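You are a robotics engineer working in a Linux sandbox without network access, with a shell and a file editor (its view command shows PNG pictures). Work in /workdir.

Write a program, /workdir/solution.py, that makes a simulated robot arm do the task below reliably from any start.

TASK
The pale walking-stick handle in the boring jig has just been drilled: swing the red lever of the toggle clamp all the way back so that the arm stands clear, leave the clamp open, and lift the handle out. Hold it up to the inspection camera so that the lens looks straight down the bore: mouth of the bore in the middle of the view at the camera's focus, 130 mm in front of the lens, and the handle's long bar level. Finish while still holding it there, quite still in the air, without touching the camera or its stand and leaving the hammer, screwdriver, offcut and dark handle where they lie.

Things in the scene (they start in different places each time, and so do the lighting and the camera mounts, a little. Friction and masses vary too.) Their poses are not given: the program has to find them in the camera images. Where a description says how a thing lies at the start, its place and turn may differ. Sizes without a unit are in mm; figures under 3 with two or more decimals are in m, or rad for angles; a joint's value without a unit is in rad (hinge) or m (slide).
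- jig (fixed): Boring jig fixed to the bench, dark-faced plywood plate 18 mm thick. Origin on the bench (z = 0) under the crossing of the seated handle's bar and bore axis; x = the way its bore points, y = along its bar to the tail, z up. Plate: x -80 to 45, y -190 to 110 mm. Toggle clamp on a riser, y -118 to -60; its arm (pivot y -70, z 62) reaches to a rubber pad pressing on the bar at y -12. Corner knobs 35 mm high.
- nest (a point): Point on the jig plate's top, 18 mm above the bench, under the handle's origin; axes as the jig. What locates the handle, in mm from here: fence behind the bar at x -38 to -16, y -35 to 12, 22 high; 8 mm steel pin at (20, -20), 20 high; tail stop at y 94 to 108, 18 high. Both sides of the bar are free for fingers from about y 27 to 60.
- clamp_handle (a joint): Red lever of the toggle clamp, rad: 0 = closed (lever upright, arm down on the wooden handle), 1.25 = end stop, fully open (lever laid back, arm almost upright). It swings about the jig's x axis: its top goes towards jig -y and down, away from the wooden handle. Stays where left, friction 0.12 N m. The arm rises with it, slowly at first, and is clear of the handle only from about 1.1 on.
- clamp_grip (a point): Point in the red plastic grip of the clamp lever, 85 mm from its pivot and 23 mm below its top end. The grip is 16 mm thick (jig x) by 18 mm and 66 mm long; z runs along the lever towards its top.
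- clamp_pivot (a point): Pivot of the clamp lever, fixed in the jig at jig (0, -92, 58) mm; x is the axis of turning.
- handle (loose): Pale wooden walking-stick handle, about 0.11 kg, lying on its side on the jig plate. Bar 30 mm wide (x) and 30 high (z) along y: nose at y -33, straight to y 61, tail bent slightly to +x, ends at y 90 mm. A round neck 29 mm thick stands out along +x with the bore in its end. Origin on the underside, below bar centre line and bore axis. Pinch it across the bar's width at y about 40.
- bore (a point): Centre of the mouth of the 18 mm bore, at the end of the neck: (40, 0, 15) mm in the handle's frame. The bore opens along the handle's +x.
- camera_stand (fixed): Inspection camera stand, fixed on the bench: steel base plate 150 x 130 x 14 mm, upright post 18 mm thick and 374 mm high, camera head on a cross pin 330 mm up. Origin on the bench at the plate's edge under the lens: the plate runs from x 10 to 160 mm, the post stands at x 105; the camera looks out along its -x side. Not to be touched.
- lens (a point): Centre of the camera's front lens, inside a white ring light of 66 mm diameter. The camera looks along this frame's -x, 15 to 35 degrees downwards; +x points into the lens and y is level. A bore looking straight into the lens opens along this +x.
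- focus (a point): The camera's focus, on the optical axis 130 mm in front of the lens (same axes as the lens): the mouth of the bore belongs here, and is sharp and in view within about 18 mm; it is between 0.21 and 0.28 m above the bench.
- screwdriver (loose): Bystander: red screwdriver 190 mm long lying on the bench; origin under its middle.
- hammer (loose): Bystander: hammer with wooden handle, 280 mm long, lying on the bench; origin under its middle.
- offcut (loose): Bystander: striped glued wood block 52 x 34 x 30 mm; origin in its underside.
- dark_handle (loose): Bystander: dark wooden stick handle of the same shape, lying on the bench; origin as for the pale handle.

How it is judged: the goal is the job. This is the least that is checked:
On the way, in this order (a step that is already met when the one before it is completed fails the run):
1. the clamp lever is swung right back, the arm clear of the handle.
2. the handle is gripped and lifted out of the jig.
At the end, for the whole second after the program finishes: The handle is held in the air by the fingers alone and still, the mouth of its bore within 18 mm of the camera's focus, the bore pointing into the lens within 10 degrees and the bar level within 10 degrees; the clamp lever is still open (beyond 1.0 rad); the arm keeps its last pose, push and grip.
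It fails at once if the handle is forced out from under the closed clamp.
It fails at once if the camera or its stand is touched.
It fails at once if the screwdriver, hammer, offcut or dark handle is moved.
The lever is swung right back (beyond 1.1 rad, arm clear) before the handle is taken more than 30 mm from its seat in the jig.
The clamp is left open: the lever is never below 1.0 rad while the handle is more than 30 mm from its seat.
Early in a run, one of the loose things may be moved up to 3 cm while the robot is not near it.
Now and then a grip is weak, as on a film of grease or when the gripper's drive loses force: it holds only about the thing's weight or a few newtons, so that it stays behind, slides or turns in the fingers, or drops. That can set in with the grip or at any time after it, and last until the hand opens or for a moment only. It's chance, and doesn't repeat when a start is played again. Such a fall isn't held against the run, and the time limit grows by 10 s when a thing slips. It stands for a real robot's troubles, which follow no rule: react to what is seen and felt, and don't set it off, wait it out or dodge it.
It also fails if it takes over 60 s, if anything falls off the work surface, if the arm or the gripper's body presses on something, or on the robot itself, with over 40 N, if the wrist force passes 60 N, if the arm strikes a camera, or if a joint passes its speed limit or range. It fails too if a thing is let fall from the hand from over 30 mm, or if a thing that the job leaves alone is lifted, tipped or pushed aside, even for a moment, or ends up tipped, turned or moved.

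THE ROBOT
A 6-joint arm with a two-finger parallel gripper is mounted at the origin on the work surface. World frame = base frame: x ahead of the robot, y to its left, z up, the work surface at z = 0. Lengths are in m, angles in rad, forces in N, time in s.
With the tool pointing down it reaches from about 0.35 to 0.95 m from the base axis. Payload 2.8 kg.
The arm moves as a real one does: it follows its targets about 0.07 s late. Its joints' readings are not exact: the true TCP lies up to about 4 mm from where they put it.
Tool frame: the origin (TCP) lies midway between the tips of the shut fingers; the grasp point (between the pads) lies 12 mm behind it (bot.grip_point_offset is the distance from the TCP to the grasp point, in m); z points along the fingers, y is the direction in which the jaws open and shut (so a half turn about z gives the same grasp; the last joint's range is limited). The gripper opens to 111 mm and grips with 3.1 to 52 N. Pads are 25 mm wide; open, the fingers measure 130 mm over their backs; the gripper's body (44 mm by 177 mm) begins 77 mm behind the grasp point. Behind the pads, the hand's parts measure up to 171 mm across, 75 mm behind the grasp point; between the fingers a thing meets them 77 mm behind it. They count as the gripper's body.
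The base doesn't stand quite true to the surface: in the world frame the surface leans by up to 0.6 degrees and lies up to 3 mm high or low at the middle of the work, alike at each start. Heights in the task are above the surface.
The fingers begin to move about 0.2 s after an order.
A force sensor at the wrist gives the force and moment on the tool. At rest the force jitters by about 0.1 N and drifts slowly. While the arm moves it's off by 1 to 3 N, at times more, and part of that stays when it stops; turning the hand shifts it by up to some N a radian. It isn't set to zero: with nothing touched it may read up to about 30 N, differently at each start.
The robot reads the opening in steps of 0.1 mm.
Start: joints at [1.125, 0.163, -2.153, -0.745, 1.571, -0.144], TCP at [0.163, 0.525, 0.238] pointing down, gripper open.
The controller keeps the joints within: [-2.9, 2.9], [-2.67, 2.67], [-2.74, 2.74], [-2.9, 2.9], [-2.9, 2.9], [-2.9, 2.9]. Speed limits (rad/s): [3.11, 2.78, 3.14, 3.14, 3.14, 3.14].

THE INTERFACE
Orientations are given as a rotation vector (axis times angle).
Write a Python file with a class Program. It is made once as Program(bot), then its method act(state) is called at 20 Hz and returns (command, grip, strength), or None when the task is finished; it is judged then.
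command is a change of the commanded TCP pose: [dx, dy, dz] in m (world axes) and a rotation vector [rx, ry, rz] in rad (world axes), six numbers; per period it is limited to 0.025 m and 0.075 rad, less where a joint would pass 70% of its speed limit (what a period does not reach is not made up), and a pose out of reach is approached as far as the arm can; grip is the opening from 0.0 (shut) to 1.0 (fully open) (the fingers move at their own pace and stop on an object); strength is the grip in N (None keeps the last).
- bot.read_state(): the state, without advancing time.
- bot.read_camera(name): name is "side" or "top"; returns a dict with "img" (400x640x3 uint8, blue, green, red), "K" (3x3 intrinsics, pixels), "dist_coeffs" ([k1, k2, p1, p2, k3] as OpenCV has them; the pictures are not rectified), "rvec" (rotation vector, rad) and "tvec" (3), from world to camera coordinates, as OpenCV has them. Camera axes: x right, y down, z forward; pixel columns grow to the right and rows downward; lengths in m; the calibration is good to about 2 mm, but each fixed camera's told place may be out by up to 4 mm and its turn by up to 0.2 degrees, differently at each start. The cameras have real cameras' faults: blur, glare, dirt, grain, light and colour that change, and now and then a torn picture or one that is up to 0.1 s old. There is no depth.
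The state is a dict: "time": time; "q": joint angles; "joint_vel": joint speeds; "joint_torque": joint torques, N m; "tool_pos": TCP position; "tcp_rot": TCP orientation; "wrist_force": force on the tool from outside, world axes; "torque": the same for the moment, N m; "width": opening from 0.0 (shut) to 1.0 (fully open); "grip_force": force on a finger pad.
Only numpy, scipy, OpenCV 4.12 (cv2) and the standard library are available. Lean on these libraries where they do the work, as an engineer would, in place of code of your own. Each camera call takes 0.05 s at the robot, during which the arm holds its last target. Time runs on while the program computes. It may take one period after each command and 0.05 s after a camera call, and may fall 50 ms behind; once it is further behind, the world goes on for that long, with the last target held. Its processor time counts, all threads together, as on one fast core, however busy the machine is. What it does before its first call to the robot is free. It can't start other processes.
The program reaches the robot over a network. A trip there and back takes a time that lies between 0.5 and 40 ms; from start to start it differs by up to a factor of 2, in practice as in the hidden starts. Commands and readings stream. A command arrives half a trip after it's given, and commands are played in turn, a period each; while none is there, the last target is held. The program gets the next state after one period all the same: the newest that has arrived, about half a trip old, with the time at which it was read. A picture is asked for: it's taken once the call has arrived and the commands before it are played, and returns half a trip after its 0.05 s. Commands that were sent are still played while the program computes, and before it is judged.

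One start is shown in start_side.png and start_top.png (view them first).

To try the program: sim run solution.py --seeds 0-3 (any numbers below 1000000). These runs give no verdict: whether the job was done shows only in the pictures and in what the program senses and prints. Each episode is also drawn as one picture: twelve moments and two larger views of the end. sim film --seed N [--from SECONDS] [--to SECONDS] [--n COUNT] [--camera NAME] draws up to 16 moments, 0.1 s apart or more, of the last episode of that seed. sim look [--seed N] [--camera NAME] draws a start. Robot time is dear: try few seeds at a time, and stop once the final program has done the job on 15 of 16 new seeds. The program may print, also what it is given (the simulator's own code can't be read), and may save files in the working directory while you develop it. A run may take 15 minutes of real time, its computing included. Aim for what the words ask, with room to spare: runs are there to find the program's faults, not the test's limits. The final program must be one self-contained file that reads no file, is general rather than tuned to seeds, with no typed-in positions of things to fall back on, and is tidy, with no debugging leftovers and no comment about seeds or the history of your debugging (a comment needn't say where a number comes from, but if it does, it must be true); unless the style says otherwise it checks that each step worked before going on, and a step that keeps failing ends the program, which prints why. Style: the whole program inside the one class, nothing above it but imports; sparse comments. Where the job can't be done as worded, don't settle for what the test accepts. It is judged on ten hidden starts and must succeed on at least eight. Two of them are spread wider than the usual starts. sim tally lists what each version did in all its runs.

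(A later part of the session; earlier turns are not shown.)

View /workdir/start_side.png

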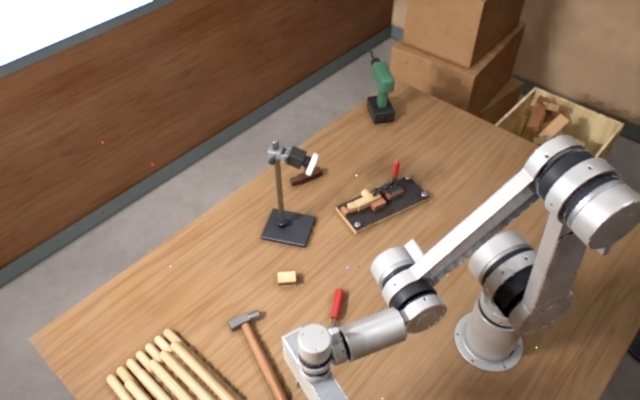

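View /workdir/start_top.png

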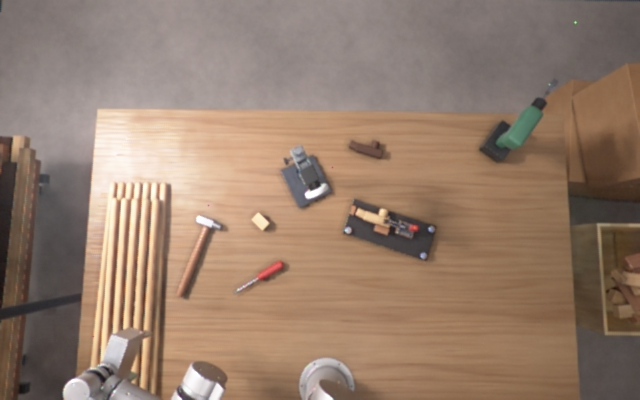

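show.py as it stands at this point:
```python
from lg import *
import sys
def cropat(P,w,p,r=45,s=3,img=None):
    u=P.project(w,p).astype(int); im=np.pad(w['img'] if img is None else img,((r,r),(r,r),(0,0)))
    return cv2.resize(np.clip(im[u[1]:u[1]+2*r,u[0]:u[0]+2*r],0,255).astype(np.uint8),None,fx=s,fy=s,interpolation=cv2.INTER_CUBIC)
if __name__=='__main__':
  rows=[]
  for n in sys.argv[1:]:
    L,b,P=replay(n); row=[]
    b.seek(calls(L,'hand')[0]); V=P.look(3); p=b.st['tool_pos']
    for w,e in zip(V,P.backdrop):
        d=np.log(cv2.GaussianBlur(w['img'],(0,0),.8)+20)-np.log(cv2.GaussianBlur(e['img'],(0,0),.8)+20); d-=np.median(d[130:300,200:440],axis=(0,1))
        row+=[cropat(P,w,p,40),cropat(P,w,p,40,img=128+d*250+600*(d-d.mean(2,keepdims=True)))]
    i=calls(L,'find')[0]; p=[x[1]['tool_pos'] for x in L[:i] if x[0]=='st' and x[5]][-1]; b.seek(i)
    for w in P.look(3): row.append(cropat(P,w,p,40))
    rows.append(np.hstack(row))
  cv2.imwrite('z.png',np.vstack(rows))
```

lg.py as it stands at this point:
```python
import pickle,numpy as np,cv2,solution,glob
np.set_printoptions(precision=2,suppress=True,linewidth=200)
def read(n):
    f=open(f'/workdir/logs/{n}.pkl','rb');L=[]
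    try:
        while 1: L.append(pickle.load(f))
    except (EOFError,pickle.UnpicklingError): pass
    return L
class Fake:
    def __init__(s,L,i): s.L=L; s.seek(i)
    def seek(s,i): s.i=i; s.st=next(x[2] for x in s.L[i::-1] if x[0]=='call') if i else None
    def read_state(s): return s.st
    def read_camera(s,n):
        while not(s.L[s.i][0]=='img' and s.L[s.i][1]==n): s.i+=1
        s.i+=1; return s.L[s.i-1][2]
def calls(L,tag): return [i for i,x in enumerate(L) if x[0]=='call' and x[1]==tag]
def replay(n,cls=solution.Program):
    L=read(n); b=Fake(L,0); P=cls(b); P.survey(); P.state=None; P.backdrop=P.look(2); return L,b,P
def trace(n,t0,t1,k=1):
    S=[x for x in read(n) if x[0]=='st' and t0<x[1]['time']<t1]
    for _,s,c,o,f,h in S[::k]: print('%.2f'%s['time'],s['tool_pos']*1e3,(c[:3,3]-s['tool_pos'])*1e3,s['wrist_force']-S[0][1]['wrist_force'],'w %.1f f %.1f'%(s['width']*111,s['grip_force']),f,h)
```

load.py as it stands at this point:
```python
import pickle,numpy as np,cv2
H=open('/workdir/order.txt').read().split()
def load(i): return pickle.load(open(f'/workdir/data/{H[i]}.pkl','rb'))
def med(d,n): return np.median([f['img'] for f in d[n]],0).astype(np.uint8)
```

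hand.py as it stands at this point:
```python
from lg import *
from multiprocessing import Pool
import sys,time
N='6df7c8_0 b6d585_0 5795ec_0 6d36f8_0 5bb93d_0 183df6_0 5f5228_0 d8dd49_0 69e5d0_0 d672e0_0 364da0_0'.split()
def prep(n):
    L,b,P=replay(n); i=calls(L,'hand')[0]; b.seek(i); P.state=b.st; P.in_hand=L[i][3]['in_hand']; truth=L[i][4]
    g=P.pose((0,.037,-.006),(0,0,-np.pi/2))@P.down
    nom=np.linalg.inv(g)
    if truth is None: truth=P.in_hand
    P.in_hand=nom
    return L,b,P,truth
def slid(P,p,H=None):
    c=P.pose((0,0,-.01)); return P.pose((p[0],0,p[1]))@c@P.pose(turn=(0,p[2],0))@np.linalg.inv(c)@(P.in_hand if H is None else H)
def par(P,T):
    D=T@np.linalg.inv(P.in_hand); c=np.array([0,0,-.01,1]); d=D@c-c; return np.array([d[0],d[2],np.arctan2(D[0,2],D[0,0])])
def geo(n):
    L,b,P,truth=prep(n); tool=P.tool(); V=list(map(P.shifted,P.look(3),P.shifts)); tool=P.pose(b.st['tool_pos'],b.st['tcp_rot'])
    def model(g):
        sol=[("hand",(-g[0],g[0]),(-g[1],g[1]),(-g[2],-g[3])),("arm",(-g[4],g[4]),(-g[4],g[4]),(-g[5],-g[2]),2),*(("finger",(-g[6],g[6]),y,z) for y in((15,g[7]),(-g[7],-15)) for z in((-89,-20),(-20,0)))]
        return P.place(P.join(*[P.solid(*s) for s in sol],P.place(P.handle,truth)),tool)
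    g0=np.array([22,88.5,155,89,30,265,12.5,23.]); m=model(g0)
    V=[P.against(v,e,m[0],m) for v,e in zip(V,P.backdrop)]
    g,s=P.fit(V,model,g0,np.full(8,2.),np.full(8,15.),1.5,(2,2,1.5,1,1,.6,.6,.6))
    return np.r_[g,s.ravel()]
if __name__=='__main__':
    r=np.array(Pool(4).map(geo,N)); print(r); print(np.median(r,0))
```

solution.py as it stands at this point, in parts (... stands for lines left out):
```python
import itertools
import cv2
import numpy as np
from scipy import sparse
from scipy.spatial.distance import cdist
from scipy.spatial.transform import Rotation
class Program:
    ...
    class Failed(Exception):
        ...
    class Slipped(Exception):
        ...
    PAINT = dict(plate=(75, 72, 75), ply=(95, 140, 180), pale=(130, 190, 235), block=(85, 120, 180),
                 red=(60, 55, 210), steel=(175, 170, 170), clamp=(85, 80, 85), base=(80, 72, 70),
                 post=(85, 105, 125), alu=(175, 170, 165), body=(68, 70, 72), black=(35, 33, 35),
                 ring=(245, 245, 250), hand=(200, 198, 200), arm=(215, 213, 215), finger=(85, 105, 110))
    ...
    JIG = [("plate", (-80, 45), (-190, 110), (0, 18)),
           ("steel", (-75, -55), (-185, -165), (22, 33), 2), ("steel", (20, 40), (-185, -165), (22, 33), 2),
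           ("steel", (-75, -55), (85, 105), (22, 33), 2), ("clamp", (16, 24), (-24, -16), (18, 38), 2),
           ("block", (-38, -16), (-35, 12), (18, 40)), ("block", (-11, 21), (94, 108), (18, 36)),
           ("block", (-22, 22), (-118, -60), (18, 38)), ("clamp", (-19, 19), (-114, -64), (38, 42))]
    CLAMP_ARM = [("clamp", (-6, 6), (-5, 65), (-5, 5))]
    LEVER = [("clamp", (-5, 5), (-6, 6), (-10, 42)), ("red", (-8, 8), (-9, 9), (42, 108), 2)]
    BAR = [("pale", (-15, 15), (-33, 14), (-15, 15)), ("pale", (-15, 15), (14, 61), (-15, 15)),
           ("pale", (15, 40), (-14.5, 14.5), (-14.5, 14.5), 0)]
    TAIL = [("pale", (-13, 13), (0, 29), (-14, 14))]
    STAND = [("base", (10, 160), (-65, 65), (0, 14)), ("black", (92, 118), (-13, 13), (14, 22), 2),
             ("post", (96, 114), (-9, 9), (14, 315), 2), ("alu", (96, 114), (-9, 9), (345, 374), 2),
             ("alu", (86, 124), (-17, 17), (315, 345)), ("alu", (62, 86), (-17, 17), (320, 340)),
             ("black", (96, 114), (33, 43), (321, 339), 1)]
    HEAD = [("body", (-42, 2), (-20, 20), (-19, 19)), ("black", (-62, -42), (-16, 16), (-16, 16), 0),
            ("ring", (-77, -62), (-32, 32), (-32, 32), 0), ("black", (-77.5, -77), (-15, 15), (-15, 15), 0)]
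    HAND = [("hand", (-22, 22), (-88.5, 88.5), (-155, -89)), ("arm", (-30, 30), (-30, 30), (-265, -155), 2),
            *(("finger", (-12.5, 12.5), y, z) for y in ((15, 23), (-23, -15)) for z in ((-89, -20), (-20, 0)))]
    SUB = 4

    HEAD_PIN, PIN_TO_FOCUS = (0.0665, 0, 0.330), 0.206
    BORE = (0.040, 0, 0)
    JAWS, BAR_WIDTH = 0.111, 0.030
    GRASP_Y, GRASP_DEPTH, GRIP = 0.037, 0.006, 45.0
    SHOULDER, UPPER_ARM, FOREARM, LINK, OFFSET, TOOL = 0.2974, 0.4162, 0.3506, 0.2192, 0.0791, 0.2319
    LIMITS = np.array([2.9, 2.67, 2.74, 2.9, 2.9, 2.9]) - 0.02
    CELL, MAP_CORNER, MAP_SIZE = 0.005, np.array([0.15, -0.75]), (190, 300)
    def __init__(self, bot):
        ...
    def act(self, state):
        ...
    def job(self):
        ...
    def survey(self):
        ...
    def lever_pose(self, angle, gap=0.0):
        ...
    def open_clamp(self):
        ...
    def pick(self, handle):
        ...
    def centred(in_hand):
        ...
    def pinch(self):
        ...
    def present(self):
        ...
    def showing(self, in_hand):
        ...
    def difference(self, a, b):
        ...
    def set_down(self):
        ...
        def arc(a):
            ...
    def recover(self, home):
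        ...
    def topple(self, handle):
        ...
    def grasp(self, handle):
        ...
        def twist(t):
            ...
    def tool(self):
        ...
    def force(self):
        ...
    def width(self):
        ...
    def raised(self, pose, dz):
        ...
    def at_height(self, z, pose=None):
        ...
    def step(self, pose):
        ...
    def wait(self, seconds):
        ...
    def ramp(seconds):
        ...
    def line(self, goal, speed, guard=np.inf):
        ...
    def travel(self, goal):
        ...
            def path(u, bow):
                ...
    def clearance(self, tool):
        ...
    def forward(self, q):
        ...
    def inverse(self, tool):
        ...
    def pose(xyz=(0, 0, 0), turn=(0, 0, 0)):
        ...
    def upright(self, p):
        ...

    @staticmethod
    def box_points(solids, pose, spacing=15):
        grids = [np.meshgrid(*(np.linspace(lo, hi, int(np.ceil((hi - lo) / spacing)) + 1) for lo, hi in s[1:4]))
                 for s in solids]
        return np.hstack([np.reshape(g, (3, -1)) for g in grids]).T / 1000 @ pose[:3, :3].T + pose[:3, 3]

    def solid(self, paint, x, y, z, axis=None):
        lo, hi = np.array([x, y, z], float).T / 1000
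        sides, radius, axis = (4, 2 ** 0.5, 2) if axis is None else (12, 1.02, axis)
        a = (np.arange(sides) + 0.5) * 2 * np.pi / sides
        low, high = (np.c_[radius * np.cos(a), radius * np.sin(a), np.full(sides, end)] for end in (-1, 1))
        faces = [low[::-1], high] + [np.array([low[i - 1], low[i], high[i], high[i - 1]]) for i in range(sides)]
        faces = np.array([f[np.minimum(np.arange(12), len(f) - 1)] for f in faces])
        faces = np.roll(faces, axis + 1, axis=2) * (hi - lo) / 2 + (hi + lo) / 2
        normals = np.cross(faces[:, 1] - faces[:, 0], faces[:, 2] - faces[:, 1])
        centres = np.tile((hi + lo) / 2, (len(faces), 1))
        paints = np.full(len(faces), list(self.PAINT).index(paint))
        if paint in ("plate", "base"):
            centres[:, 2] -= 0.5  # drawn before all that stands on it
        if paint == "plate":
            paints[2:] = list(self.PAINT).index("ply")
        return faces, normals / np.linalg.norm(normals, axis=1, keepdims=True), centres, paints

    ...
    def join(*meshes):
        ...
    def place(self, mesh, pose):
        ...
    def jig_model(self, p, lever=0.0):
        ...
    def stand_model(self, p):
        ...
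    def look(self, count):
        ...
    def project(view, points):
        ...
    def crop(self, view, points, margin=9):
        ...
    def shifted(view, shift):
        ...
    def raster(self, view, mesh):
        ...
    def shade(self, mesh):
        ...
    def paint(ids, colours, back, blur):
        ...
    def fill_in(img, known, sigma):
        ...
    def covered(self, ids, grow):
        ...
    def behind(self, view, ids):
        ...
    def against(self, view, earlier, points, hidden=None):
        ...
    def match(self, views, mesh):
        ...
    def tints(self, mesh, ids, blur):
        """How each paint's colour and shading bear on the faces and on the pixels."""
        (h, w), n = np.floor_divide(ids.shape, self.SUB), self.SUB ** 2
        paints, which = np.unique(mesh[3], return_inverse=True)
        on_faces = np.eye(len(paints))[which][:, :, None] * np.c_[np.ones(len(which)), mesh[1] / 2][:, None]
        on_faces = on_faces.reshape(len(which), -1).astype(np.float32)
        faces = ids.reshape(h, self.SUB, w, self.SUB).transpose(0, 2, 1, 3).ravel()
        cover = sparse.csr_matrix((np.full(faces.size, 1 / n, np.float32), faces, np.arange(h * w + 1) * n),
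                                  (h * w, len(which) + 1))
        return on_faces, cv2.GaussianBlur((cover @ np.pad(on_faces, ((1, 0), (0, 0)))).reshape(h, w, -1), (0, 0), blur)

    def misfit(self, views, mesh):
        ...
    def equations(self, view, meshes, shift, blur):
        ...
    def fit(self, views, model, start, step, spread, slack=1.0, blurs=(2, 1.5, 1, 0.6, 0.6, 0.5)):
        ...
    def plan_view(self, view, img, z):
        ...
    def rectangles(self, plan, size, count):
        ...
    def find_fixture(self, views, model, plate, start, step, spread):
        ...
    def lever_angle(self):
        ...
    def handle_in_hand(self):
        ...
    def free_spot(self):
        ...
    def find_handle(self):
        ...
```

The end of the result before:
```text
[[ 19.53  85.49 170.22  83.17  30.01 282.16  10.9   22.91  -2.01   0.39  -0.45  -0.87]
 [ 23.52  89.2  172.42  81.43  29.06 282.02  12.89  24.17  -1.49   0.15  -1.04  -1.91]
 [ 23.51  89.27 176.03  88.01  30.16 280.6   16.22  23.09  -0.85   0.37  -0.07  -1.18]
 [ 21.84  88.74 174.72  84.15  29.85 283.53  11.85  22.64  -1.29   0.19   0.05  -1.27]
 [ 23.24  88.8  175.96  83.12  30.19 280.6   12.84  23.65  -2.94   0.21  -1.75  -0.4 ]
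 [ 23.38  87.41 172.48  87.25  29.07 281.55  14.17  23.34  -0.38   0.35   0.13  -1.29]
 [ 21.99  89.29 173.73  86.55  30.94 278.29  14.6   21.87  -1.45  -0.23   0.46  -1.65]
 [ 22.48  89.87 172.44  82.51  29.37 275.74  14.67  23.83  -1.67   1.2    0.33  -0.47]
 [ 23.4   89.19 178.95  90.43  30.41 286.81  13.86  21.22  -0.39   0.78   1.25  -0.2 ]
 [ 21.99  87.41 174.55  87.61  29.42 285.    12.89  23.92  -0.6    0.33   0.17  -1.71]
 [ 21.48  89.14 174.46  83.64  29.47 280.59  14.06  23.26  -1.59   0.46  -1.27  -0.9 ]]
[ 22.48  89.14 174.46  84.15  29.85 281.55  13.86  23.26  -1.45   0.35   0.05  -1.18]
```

```bash
cd /workdir; export OMP_NUM_THREADS=1 OPENBLAS_NUM_THREADS=1; python3 - <<'E'
s=open('solution.py').read()
s=s.replace('(-88.5, 88.5), (-155, -89)), ("arm", (-30, 30), (-30, 30), (-265, -155), 2)','(-88.5, 88.5), (-177, -88)), ("arm", (-30, 30), (-30, 30), (-283, -177), 2)')
open('solution.py','w').write(s)
E
cat > hand2.py <<'E'
from hand import *
from show import cropat
def est(n):
    L,b,P,truth=prep(n); V=list(map(P.shifted,P.look(3),P.shifts)); tool=P.pose(b.st['tool_pos'],b.st['tcp_rot']); t=time.process_time()
    hand=P.place('HAND',tool)
    model=lambda p:P.join(hand,P.place(P.handle,tool@slid(P,p)))
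    pts=np.vstack([P.box_points([("",(-22,22),(-88,88),(-177,-88))],tool,200),P.box_points([("",(-80,80),(-50,50),(-40,70))],tool,200)])
    V=[P.against(v,e,pts,hand) for v,e in zip(V,P.backdrop)]
    st=[.002,.002,.05]
    p0,sh=P.fit(V,model,np.zeros(3),st,[.01,.01,.2],1.5)
    V=list(map(P.shifted,V,sh))
    G=[np.array([x,z,np.radians(a)]) for a in range(-80,21,10) for x,z in((0,0),(0,.009),(.008,.003),(-.008,.003))]
    small=[P.crop(v,pts[8:],0) for v in V]
    C=[P.misfit(small,model(g)) for g in G]; g=G[np.argmin(C)]
    p1,sh1=P.fit(V,model,g,st,[.01,.01,.2],.3,(1,1,.6,.6,.6))
    tr=par(P,truth); u=np.array([1e3,1e3,57.3])
    cs=[P.misfit(small,model(x)) for x in(np.zeros(3),tr,p0,g,p1)]
    print(n,'truth',tr*u,'local',p0*u,'grid',g*u,'ref',p1*u,'cost',(np.array(cs)-cs[0]).round()[1:],sh.ravel().round(1),'%.2f'%(time.process_time()-t))
    row=[]
    for v in V:
        m=model(p1); ids=P.raster(v,m); of,ti=P.tints(m,ids,.8); ti=ti.reshape(-1,ti.shape[2]); base=P.paint(ids,P.shade(m),v['back'],.8); e=(v['img']-base).reshape(-1,3)
        im=base+(ti@np.linalg.solve(ti.T@ti+.5*np.eye(ti.shape[1]),ti.T@e)).reshape(base.shape)
        row+=[cropat(P,v,tool[:3,3],30,3),cropat(P,v,tool[:3,3],30,3,img=im)]
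    return np.hstack(row)
if __name__=='__main__':
    np.set_printoptions(precision=1)
    r=Pool(4).map(est,N); r+=[r[0]*0]*(len(r)%2); cv2.imwrite('z.png',np.vstack([np.hstack(r[i:i+2]) for i in range(0,len(r),2)]))
E
python3 hand2.py
```

View /workdir/z.png

```text
6d36f8_0 truth [  0.3   0.4 -10.1] local [ 4.2 -2.2 -2.7] grid [  0.   9. -30.] ref [  2.4   8.5 -28.7] cost [-103. -158. -204. -238.] [-1.3  0.1 -0.1 -1.1] 0.40
183df6_0 truth [10.4  0.6 -0.1] local [ 7.5 -0.3 -0.2] grid [  8.   3. -20.] ref [ 10.6   4.5 -18.9] cost [-137.  -83. -197. -224.] [-0.3  0.5 -0.2 -0.8] 0.40
6df7c8_0 truth [ 0.3  0.3 -0.1] local [ 5.  -1.  -4.2] grid [  8.   3. -30.] ref [  8.9   4.4 -29.1] cost [  -4. -235. -226. -237.] [-2.1  1.  -0.3 -0.5] 0.39
5f5228_0 truth [ -3.5   5.6 -35.1] local [-0.3  0.7 -0.3] grid [  0.   0. -30.] ref [  1.8   3.4 -31.7] cost [-430.    8. -528. -581.] [-1.5 -0.4  0.1 -1.1] 0.36
69e5d0_0 truth [ -5.9   6.2 -45.1] local [-3.3  4.5 -2.9] grid [  0.   9. -50.] ref [ -4.1  12.6 -47.4] cost [ -950.   -74.  -809. -1067.] [-0.5  1.1  1.2 -0.7] 0.42
5795ec_0 truth [ 0.8  0.3 -0.1] local [-0.5 -1.2 -3.2] grid [  0.   0. -10.] ref [  0.7   2.  -11.6] cost [  2.  -9. -48. -80.] [-0.6  0.4 -0.2 -1. ] 0.38
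d8dd49_0 truth [-0.4  5.6 -8.1] local [ 4.3  0.2 -4. ] grid [  8.   3. -10.] ref [  6.8   2.2 -10.8] cost [  69. -187. -152. -176.] [-1.9  0.5 -0.3  0.3] 0.37
d672e0_0 truth [ -4.3   1.5 -15.1] local [-1.1 -3.5 -5.9] grid [  0.   0. -20.] ref [ -0.2  -1.1 -21. ] cost [-165. -142. -303. -301.] [-0.6  0.5  0.1 -1.4] 0.39
b6d585_0 truth [  -0.4    0.3 -179.9] local [-3.  -2.5  3. ] grid [-8.  3. 10.] ref [-8.7  1.3  9.2] cost [-511. -159. -228. -228.] [-1.2  0.2 -1.4 -1.1] 0.35
5bb93d_0 truth [ -1.6   5.5 160.1] local [-3.8  1.1  1.1] grid [ -8.   3. -80.] ref [ -9.    1.6 -83.1] cost [-399. -152. -401. -431.] [-2.8  0.1 -2.2  0.2] 0.38
364da0_0 truth [ -2.4   7.3 155.1] local [0.9 3.4 1. ] grid [-8.  3. 20.] ref [-9.8  4.3 24.4] cost [-208.  -41. -116. -217.] [-1.6  0.3 -1.6 -0.3] 0.42
```

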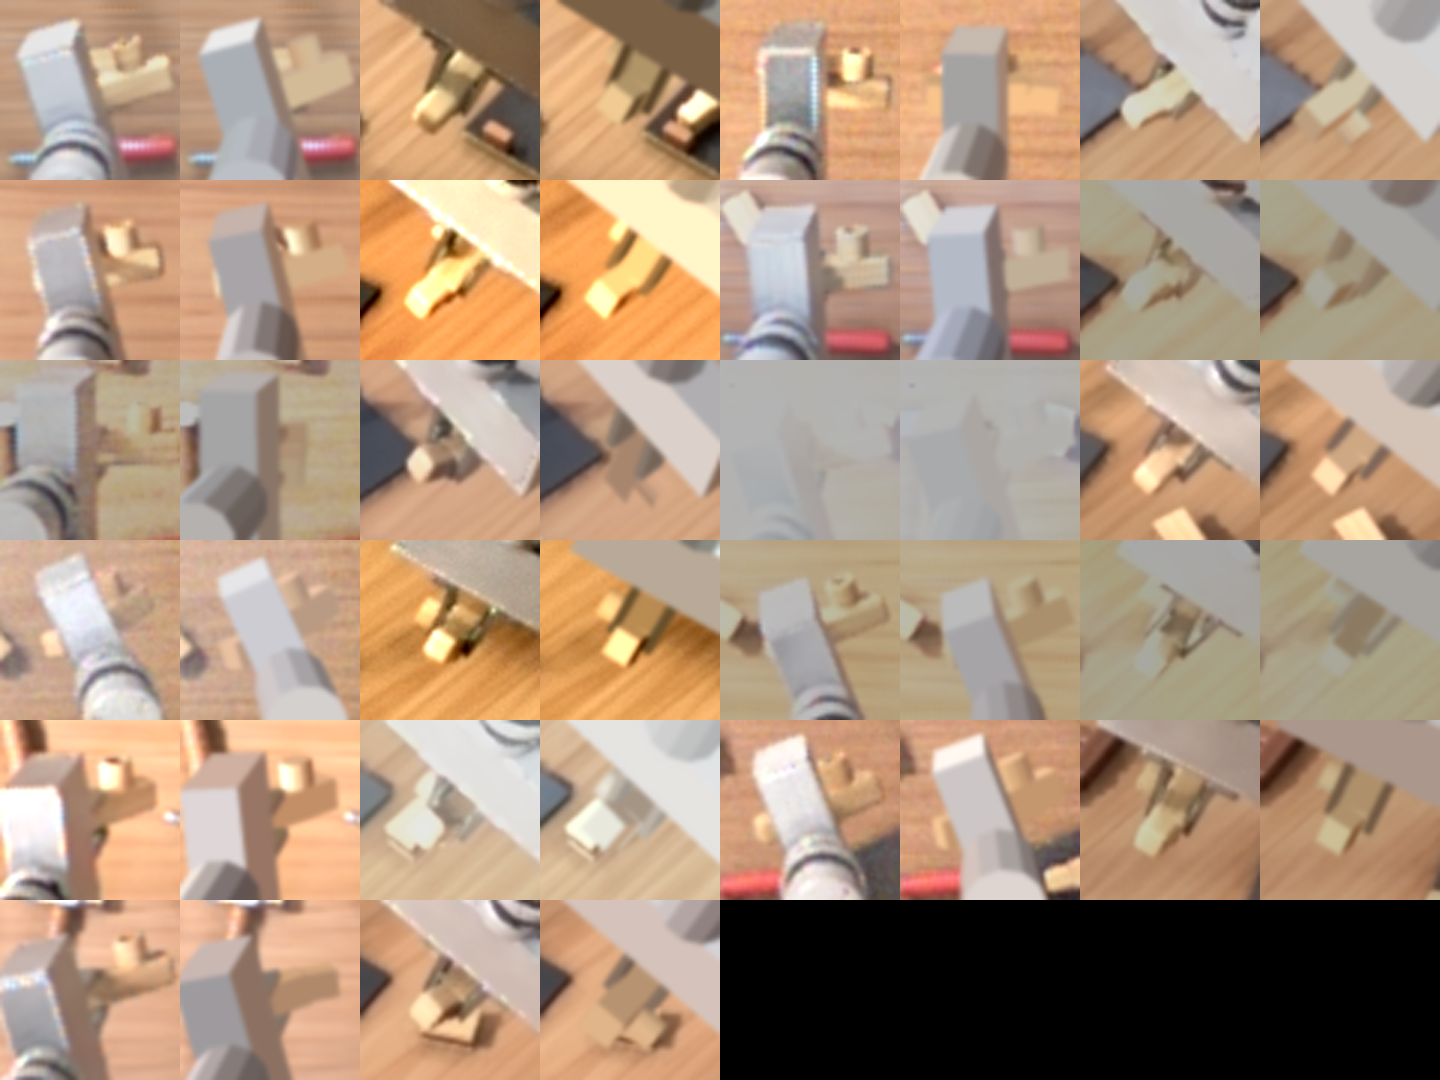

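```bash
cd /workdir; export OMP_NUM_THREADS=1 OPENBLAS_NUM_THREADS=1; python3 - <<'E'
s=open('solution.py').read()
def rep(a,b):
    global s
    assert s.count(a)==1,a
    s=s.replace(a,b)
rep('''    def solid(self, paint, x, y, z, axis=None):
        lo, hi = np.array([x, y, z], float).T / 1000
        sides, radius, axis = (4, 2 ** 0.5, 2) if axis is None else (12, 1.02, axis)
        a = (np.arange(sides) + 0.5) * 2 * np.pi / sides
        low, high = (np.c_[radius * np.cos(a), radius * np.sin(a), np.full(sides, end)] for end in (-1, 1))
''','''    def solid(self, paint, x, y, z, axis=None, bulge=1.02):
        lo, hi = np.array([x, y, z], float).T / 1000
        sides, bulge, axis = (4, 2, 2) if axis is None else (12, bulge, axis)
        a = (np.arange(sides) + 0.5) * 2 * np.pi / sides
        low, high = (np.clip(np.c_[bulge * np.cos(a), bulge * np.sin(a), np.full(sides, end)], -1, 1) for end in (-1, 1))
''')
rep('''        paints, which = np.unique(mesh[3], return_inverse=True)
''','''        paints, which = np.unique(np.c_[mesh[2], mesh[3]], axis=0, return_inverse=True)
''')
open('solution.py','w').write(s)
s=open('hand.py').read()
s=s.replace("    P.in_hand=nom\n","    if truth[1,0]*nom[1,0]<0: nom=P.pose(turn=(0,0,np.pi))@nom\n    P.in_hand=nom\n")
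open('hand.py','w').write(s)
E
cat > hshape.py <<'E'
from hand import *
from show import cropat
def one(n):
    L,b,P,truth=prep(n); i=calls(L,'find')[0]; st=[x[1] for x in L[:i] if x[0]=='st' and x[5]][-1]; b.seek(i)
    T=P.pose(st['tool_pos'],st['tcp_rot'])@P.in_hand; V=list(map(P.shifted,P.look(3),P.shifts))
    def model(g):
        m=P.join(P.solid('pale',(-g[4],g[4]),(-g[5],g[6]),(-15,15),1,g[7]/10),P.solid('pale',(14,g[8]),(-14.5,14.5),(-14.5,14.5),0),P.place(P.solid('pale',(-g[9],g[9]),(-1,90-g[6]),(-g[10],g[10]),1,g[7]/10),P.pose((g[11]/1e3,g[6]/1e3,0),(0,0,-g[12]/50))))
        return P.place(m,P.upright(g))
    g0=np.r_[T[:2,3],.015,np.arctan2(T[1,0],T[0,0]),15,33,61,12,40,13,14,0,8]
    V=[P.against(v,e,model(g0)[0]) for v,e in zip(V,P.first_views)]
    p,_=P.fit(V,lambda p:model(np.r_[p,g0[4:]]),g0[:4],[.002]*3+[.04],[.05,.05,.002,1],.7,(3,3,2,2,1,1)); g0[:4]=p
    g,s=P.fit(V,model,g0,[.002]*3+[.04]+[1.5]*9,[.05,.05,.002,1]+[6]*9,.7,(1,1,.6,.6,.5,.5,.5))
    row=[]
    for v in V:
        m=model(g); row+=[cropat(P,v,g[:3],28,6),cropat(P,v,g[:3],28,6,img=P.paint(P.raster(v,m),P.shade(m)*.85,v['back'],.8))]
    return np.r_[g[4:],s.ravel()],np.hstack(row)
r=Pool(4).map(one,'6d36f8_0 5f5228_0 69e5d0_0 d672e0_0 5bb93d_0'.split()); a=np.array([x[0] for x in r]); print(a); print(np.median(a,0))
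cv2.imwrite('z.png',np.vstack([x[1] for x in r[:4]]))
E
python3 hshape.py
```

View /workdir/z.png

```text
multiprocessing.pool.RemoteTraceback: 
"""
Traceback (most recent call last):
  File "/workdir/hshape.py", line 4, in one
    L,b,P,truth=prep(n); i=calls(L,'find')[0]; st=[x[1] for x in L[:i] if x[0]=='st' and x[5]][-1]; b.seek(i)
                ~~~~^^^
  File "/workdir/hand.py", line 6, in prep
    L,b,P=replay(n); i=calls(L,'hand')[0]; b.seek(i); P.state=b.st; P.in_hand=L[i][3]['in_hand']; truth=L[i][4]
          ~~~~~~^^^
  File "/workdir/lg.py", line 18, in replay
    L=read(n); b=Fake(L,0); P=cls(b); P.survey(); P.state=None; P.backdrop=P.look(2); return L,b,P
                                      ~~~~~~~~^^
  File "/workdir/solution.py", line 106, in survey
    raise self.Failed("the jig or the camera stand cannot be found")
solution.Program.Failed: the jig or the camera stand cannot be found
"""

The above exception was the direct cause of the following exception:

Traceback (most recent call last):
  File "/workdir/hshape.py", line 17, in <module>
    r=Pool(4).map(one,'6d36f8_0 5f5228_0 69e5d0_0 d672e0_0 5bb93d_0'.split()); a=np.array([x[0] for x in r]); print(a); print(np.median(a,0))
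solution.Program.Failed: the jig or the camera stand cannot be found
```

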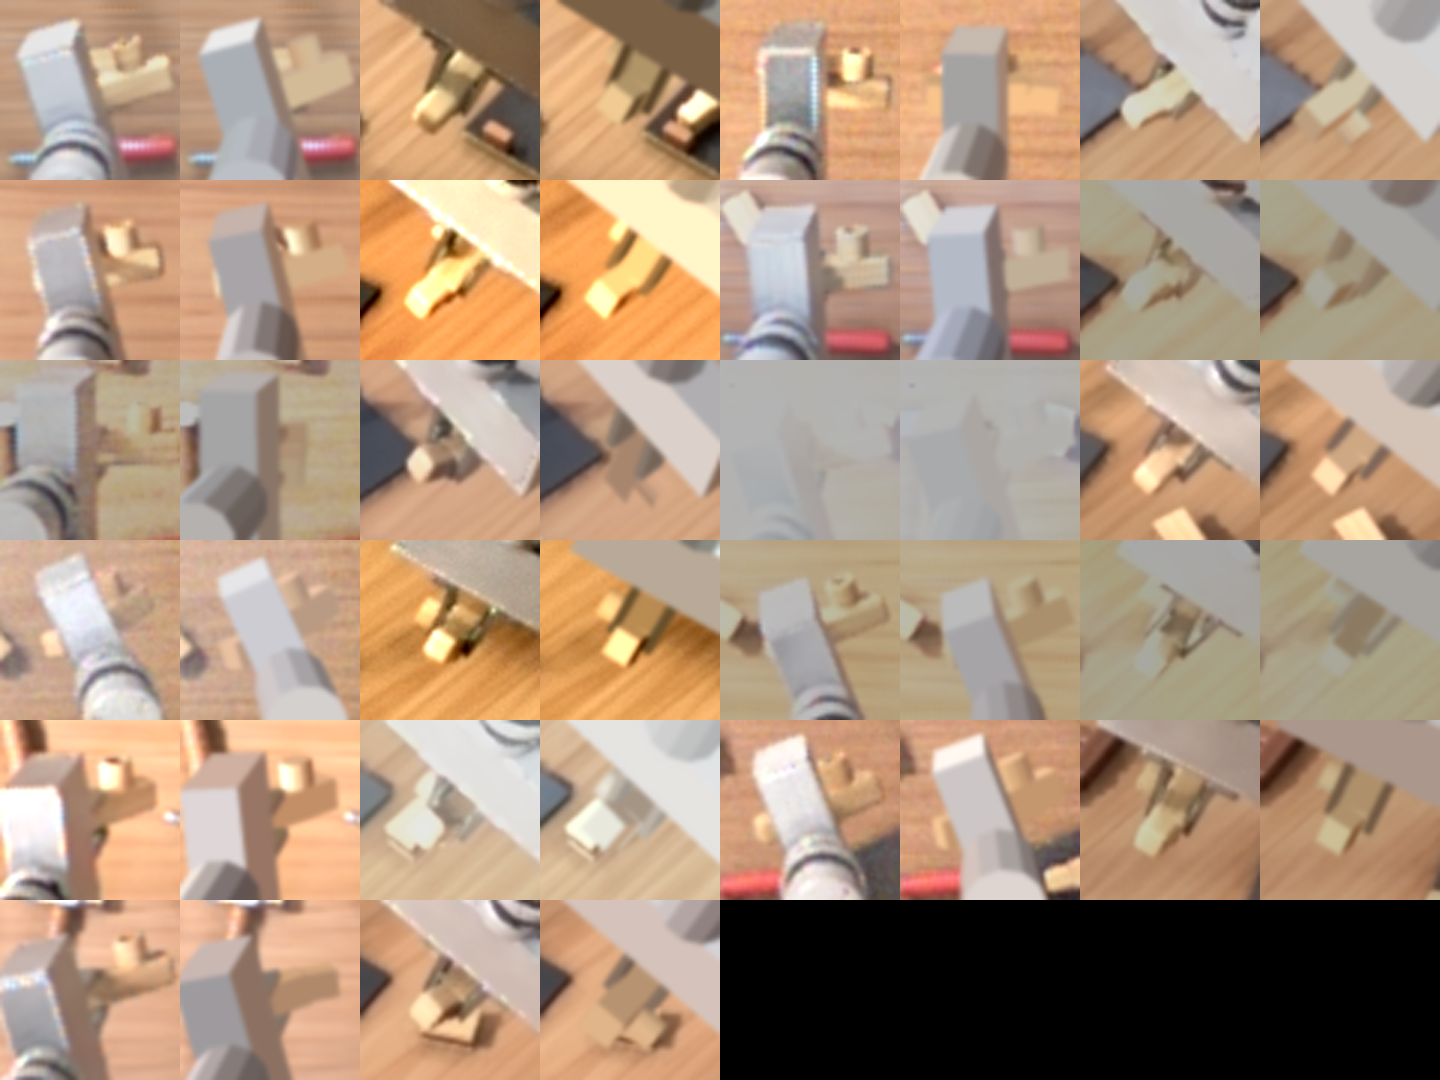

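```bash
cd /workdir; export OMP_NUM_THREADS=1 OPENBLAS_NUM_THREADS=1; cat > surv.py <<'E'
from lg import *
from load import load
from multiprocessing import Pool
import time,sys
class B:
    def __init__(s,d): s.d=d; s.k={'top':0,'side':0}
    def read_state(s): return s.d['state']
    def read_camera(s,n): s.k[n]+=1; return s.d[n][(s.k[n]-1)%5]
def one(i):
    P=solution.Program(B(load(i))); t=time.process_time(); V=P.look(3)
    j,sj,mj=P.find_fixture(V,P.jig_model,P.JIG[0],[],[],[]); s,ss,ms=P.find_fixture(V,P.stand_model,P.STAND[0],[.44],[.03],[.3])
    return np.r_[i,j*(1e3,1e3,1e3,57.3),mj,s*(1e3,1e3,1e3,57.3,57.3),ms,(ss-sj).ravel(),time.process_time()-t]
if __name__=='__main__':
    r=np.array(Pool(4).map(one,range(int(sys.argv[1]) if sys.argv[1:] else 24))); print(r)
E
python3 surv.py
```

```text
[[   0.    563.6  -214.15   -1.56  -21.38    0.77  685.37  214.65   -1.07   -5.67   32.32    0.79   -0.04   -0.25    0.22    0.53    0.81]
 [   1.    552.36  -23.53    1.32    5.21    0.79  661.91  196.78    2.03   14.4    18.38    0.75   -0.27    0.15    0.15    0.08    0.76]
 [   2.    422.   -116.21    0.33  -15.7     0.68  717.65  133.27    0.91   -0.51   24.09    0.8     0.16    0.23   -0.06   -0.08    0.78]
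 [   3.    541.91 -222.35    0.8    10.62    0.75  718.49  185.51    0.89   12.97   22.93    0.83    0.52    0.23   -0.21    0.32    0.74]
 [   4.    566.02 -203.07   -0.68  -11.86    0.75  706.42  107.53    0.21   11.73   22.84    0.82    0.46   -0.03   -0.17    0.55    0.79]
 [   5.    489.59 -140.95   -0.37   -0.23    0.76  648.19  166.16   -0.25    2.36   19.28    0.81    0.42   -0.03   -0.18    0.39    0.72]
 [   6.    419.32 -108.56    0.58    9.57    0.64  668.86  193.07    2.17   25.68   17.52    0.82    0.19    0.34   -0.36   -0.34    0.8 ]
 [   7.    634.    -84.07   -0.45    8.66    0.8   667.26  144.35    0.11    4.59   19.54    0.85    0.49    0.2    -0.34    0.04    0.74]
 [   8.    505.22  -33.43    0.7    31.89    0.71  588.52  280.49    1.13    4.     19.07    0.79    0.39    0.03    0.09    0.15    0.75]
 [   9.    520.3  -276.18   -2.04  -19.98    0.79  665.26  203.83   -2.12   -2.63   15.1     0.79    0.26    0.09    0.05    0.15    0.75]
 [  10.    534.86 -127.97   -1.15    5.79    0.77  631.16  160.51   -1.43    6.32   26.77    0.8     0.3     0.39   -0.15    0.22    0.72]
 [  11.    501.63 -223.99    1.09  -17.28    0.79  675.71  292.86    1.3    13.19   25.56    0.72    0.49    0.25   -0.22    0.19    0.75]
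 [  12.    482.26   25.96    0.77  -17.74    0.6   701.74  209.2     0.68   14.84   15.57    0.82    0.52    0.1    -0.18    0.58    0.81]
 [  13.    523.14 -195.82   -0.44    1.6     0.76  753.03  139.2     0.23   24.18   21.19    0.38    1.06    1.53   -1.46   -0.08    0.73]
 [  14.    538.    -95.79    1.39    1.69    0.76  641.36  112.84    1.5    -3.51   25.77    0.82    0.4     0.28   -0.08    0.16    0.73]
 [  15.    488.33 -170.28   -0.47  -38.02    0.75  604.81  210.52   -0.4    25.15   22.09    0.8    -0.08    0.13    0.17   -0.03    0.78]
 [  16.    446.19  -31.08    0.83   21.46    0.7   660.61  113.61    1.67   19.6    16.74    0.84    0.07   -0.06    0.18   -0.33    0.75]
 [  17.    613.15 -175.24    1.88  -19.26    0.78  678.45  145.04    3.31   16.3    16.71    0.85    0.34    0.15   -0.16    0.15    0.76]
 [  18.    447.14 -189.83   -0.94  -16.33    0.7   677.92  160.08   -0.88   21.58   27.95    0.76    0.66    0.43   -0.43    0.3     0.75]
 [  19.    546.55  -41.61   -0.38  -12.36    0.78  623.47  319.24    0.27   11.05   22.22    0.79    0.28    0.28   -0.24    0.08    0.8 ]
 [  20.    534.01 -213.11    1.14    9.06    0.72  656.08  228.91    1.24    4.27   20.79    0.78    0.19    0.09   -0.01    0.15    0.75]
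 [  21.    585.61 -161.35   -0.72  -30.01    0.78  668.36  239.9    -0.29   18.94   32.91    0.83   -0.03   -0.18    0.23    0.61    0.83]
 [  22.    617.16 -122.46   -0.52    9.06    0.75  668.01  158.16    0.19   -3.67   23.72    0.81    0.31   -0.22    0.02    0.37    0.74]
 [  23.    611.51 -131.37   -0.51   -4.47    0.8   668.69   93.92   -0.28    6.93   15.72    0.88    0.3    -0.07   -0.29    0.37    0.75]]
```

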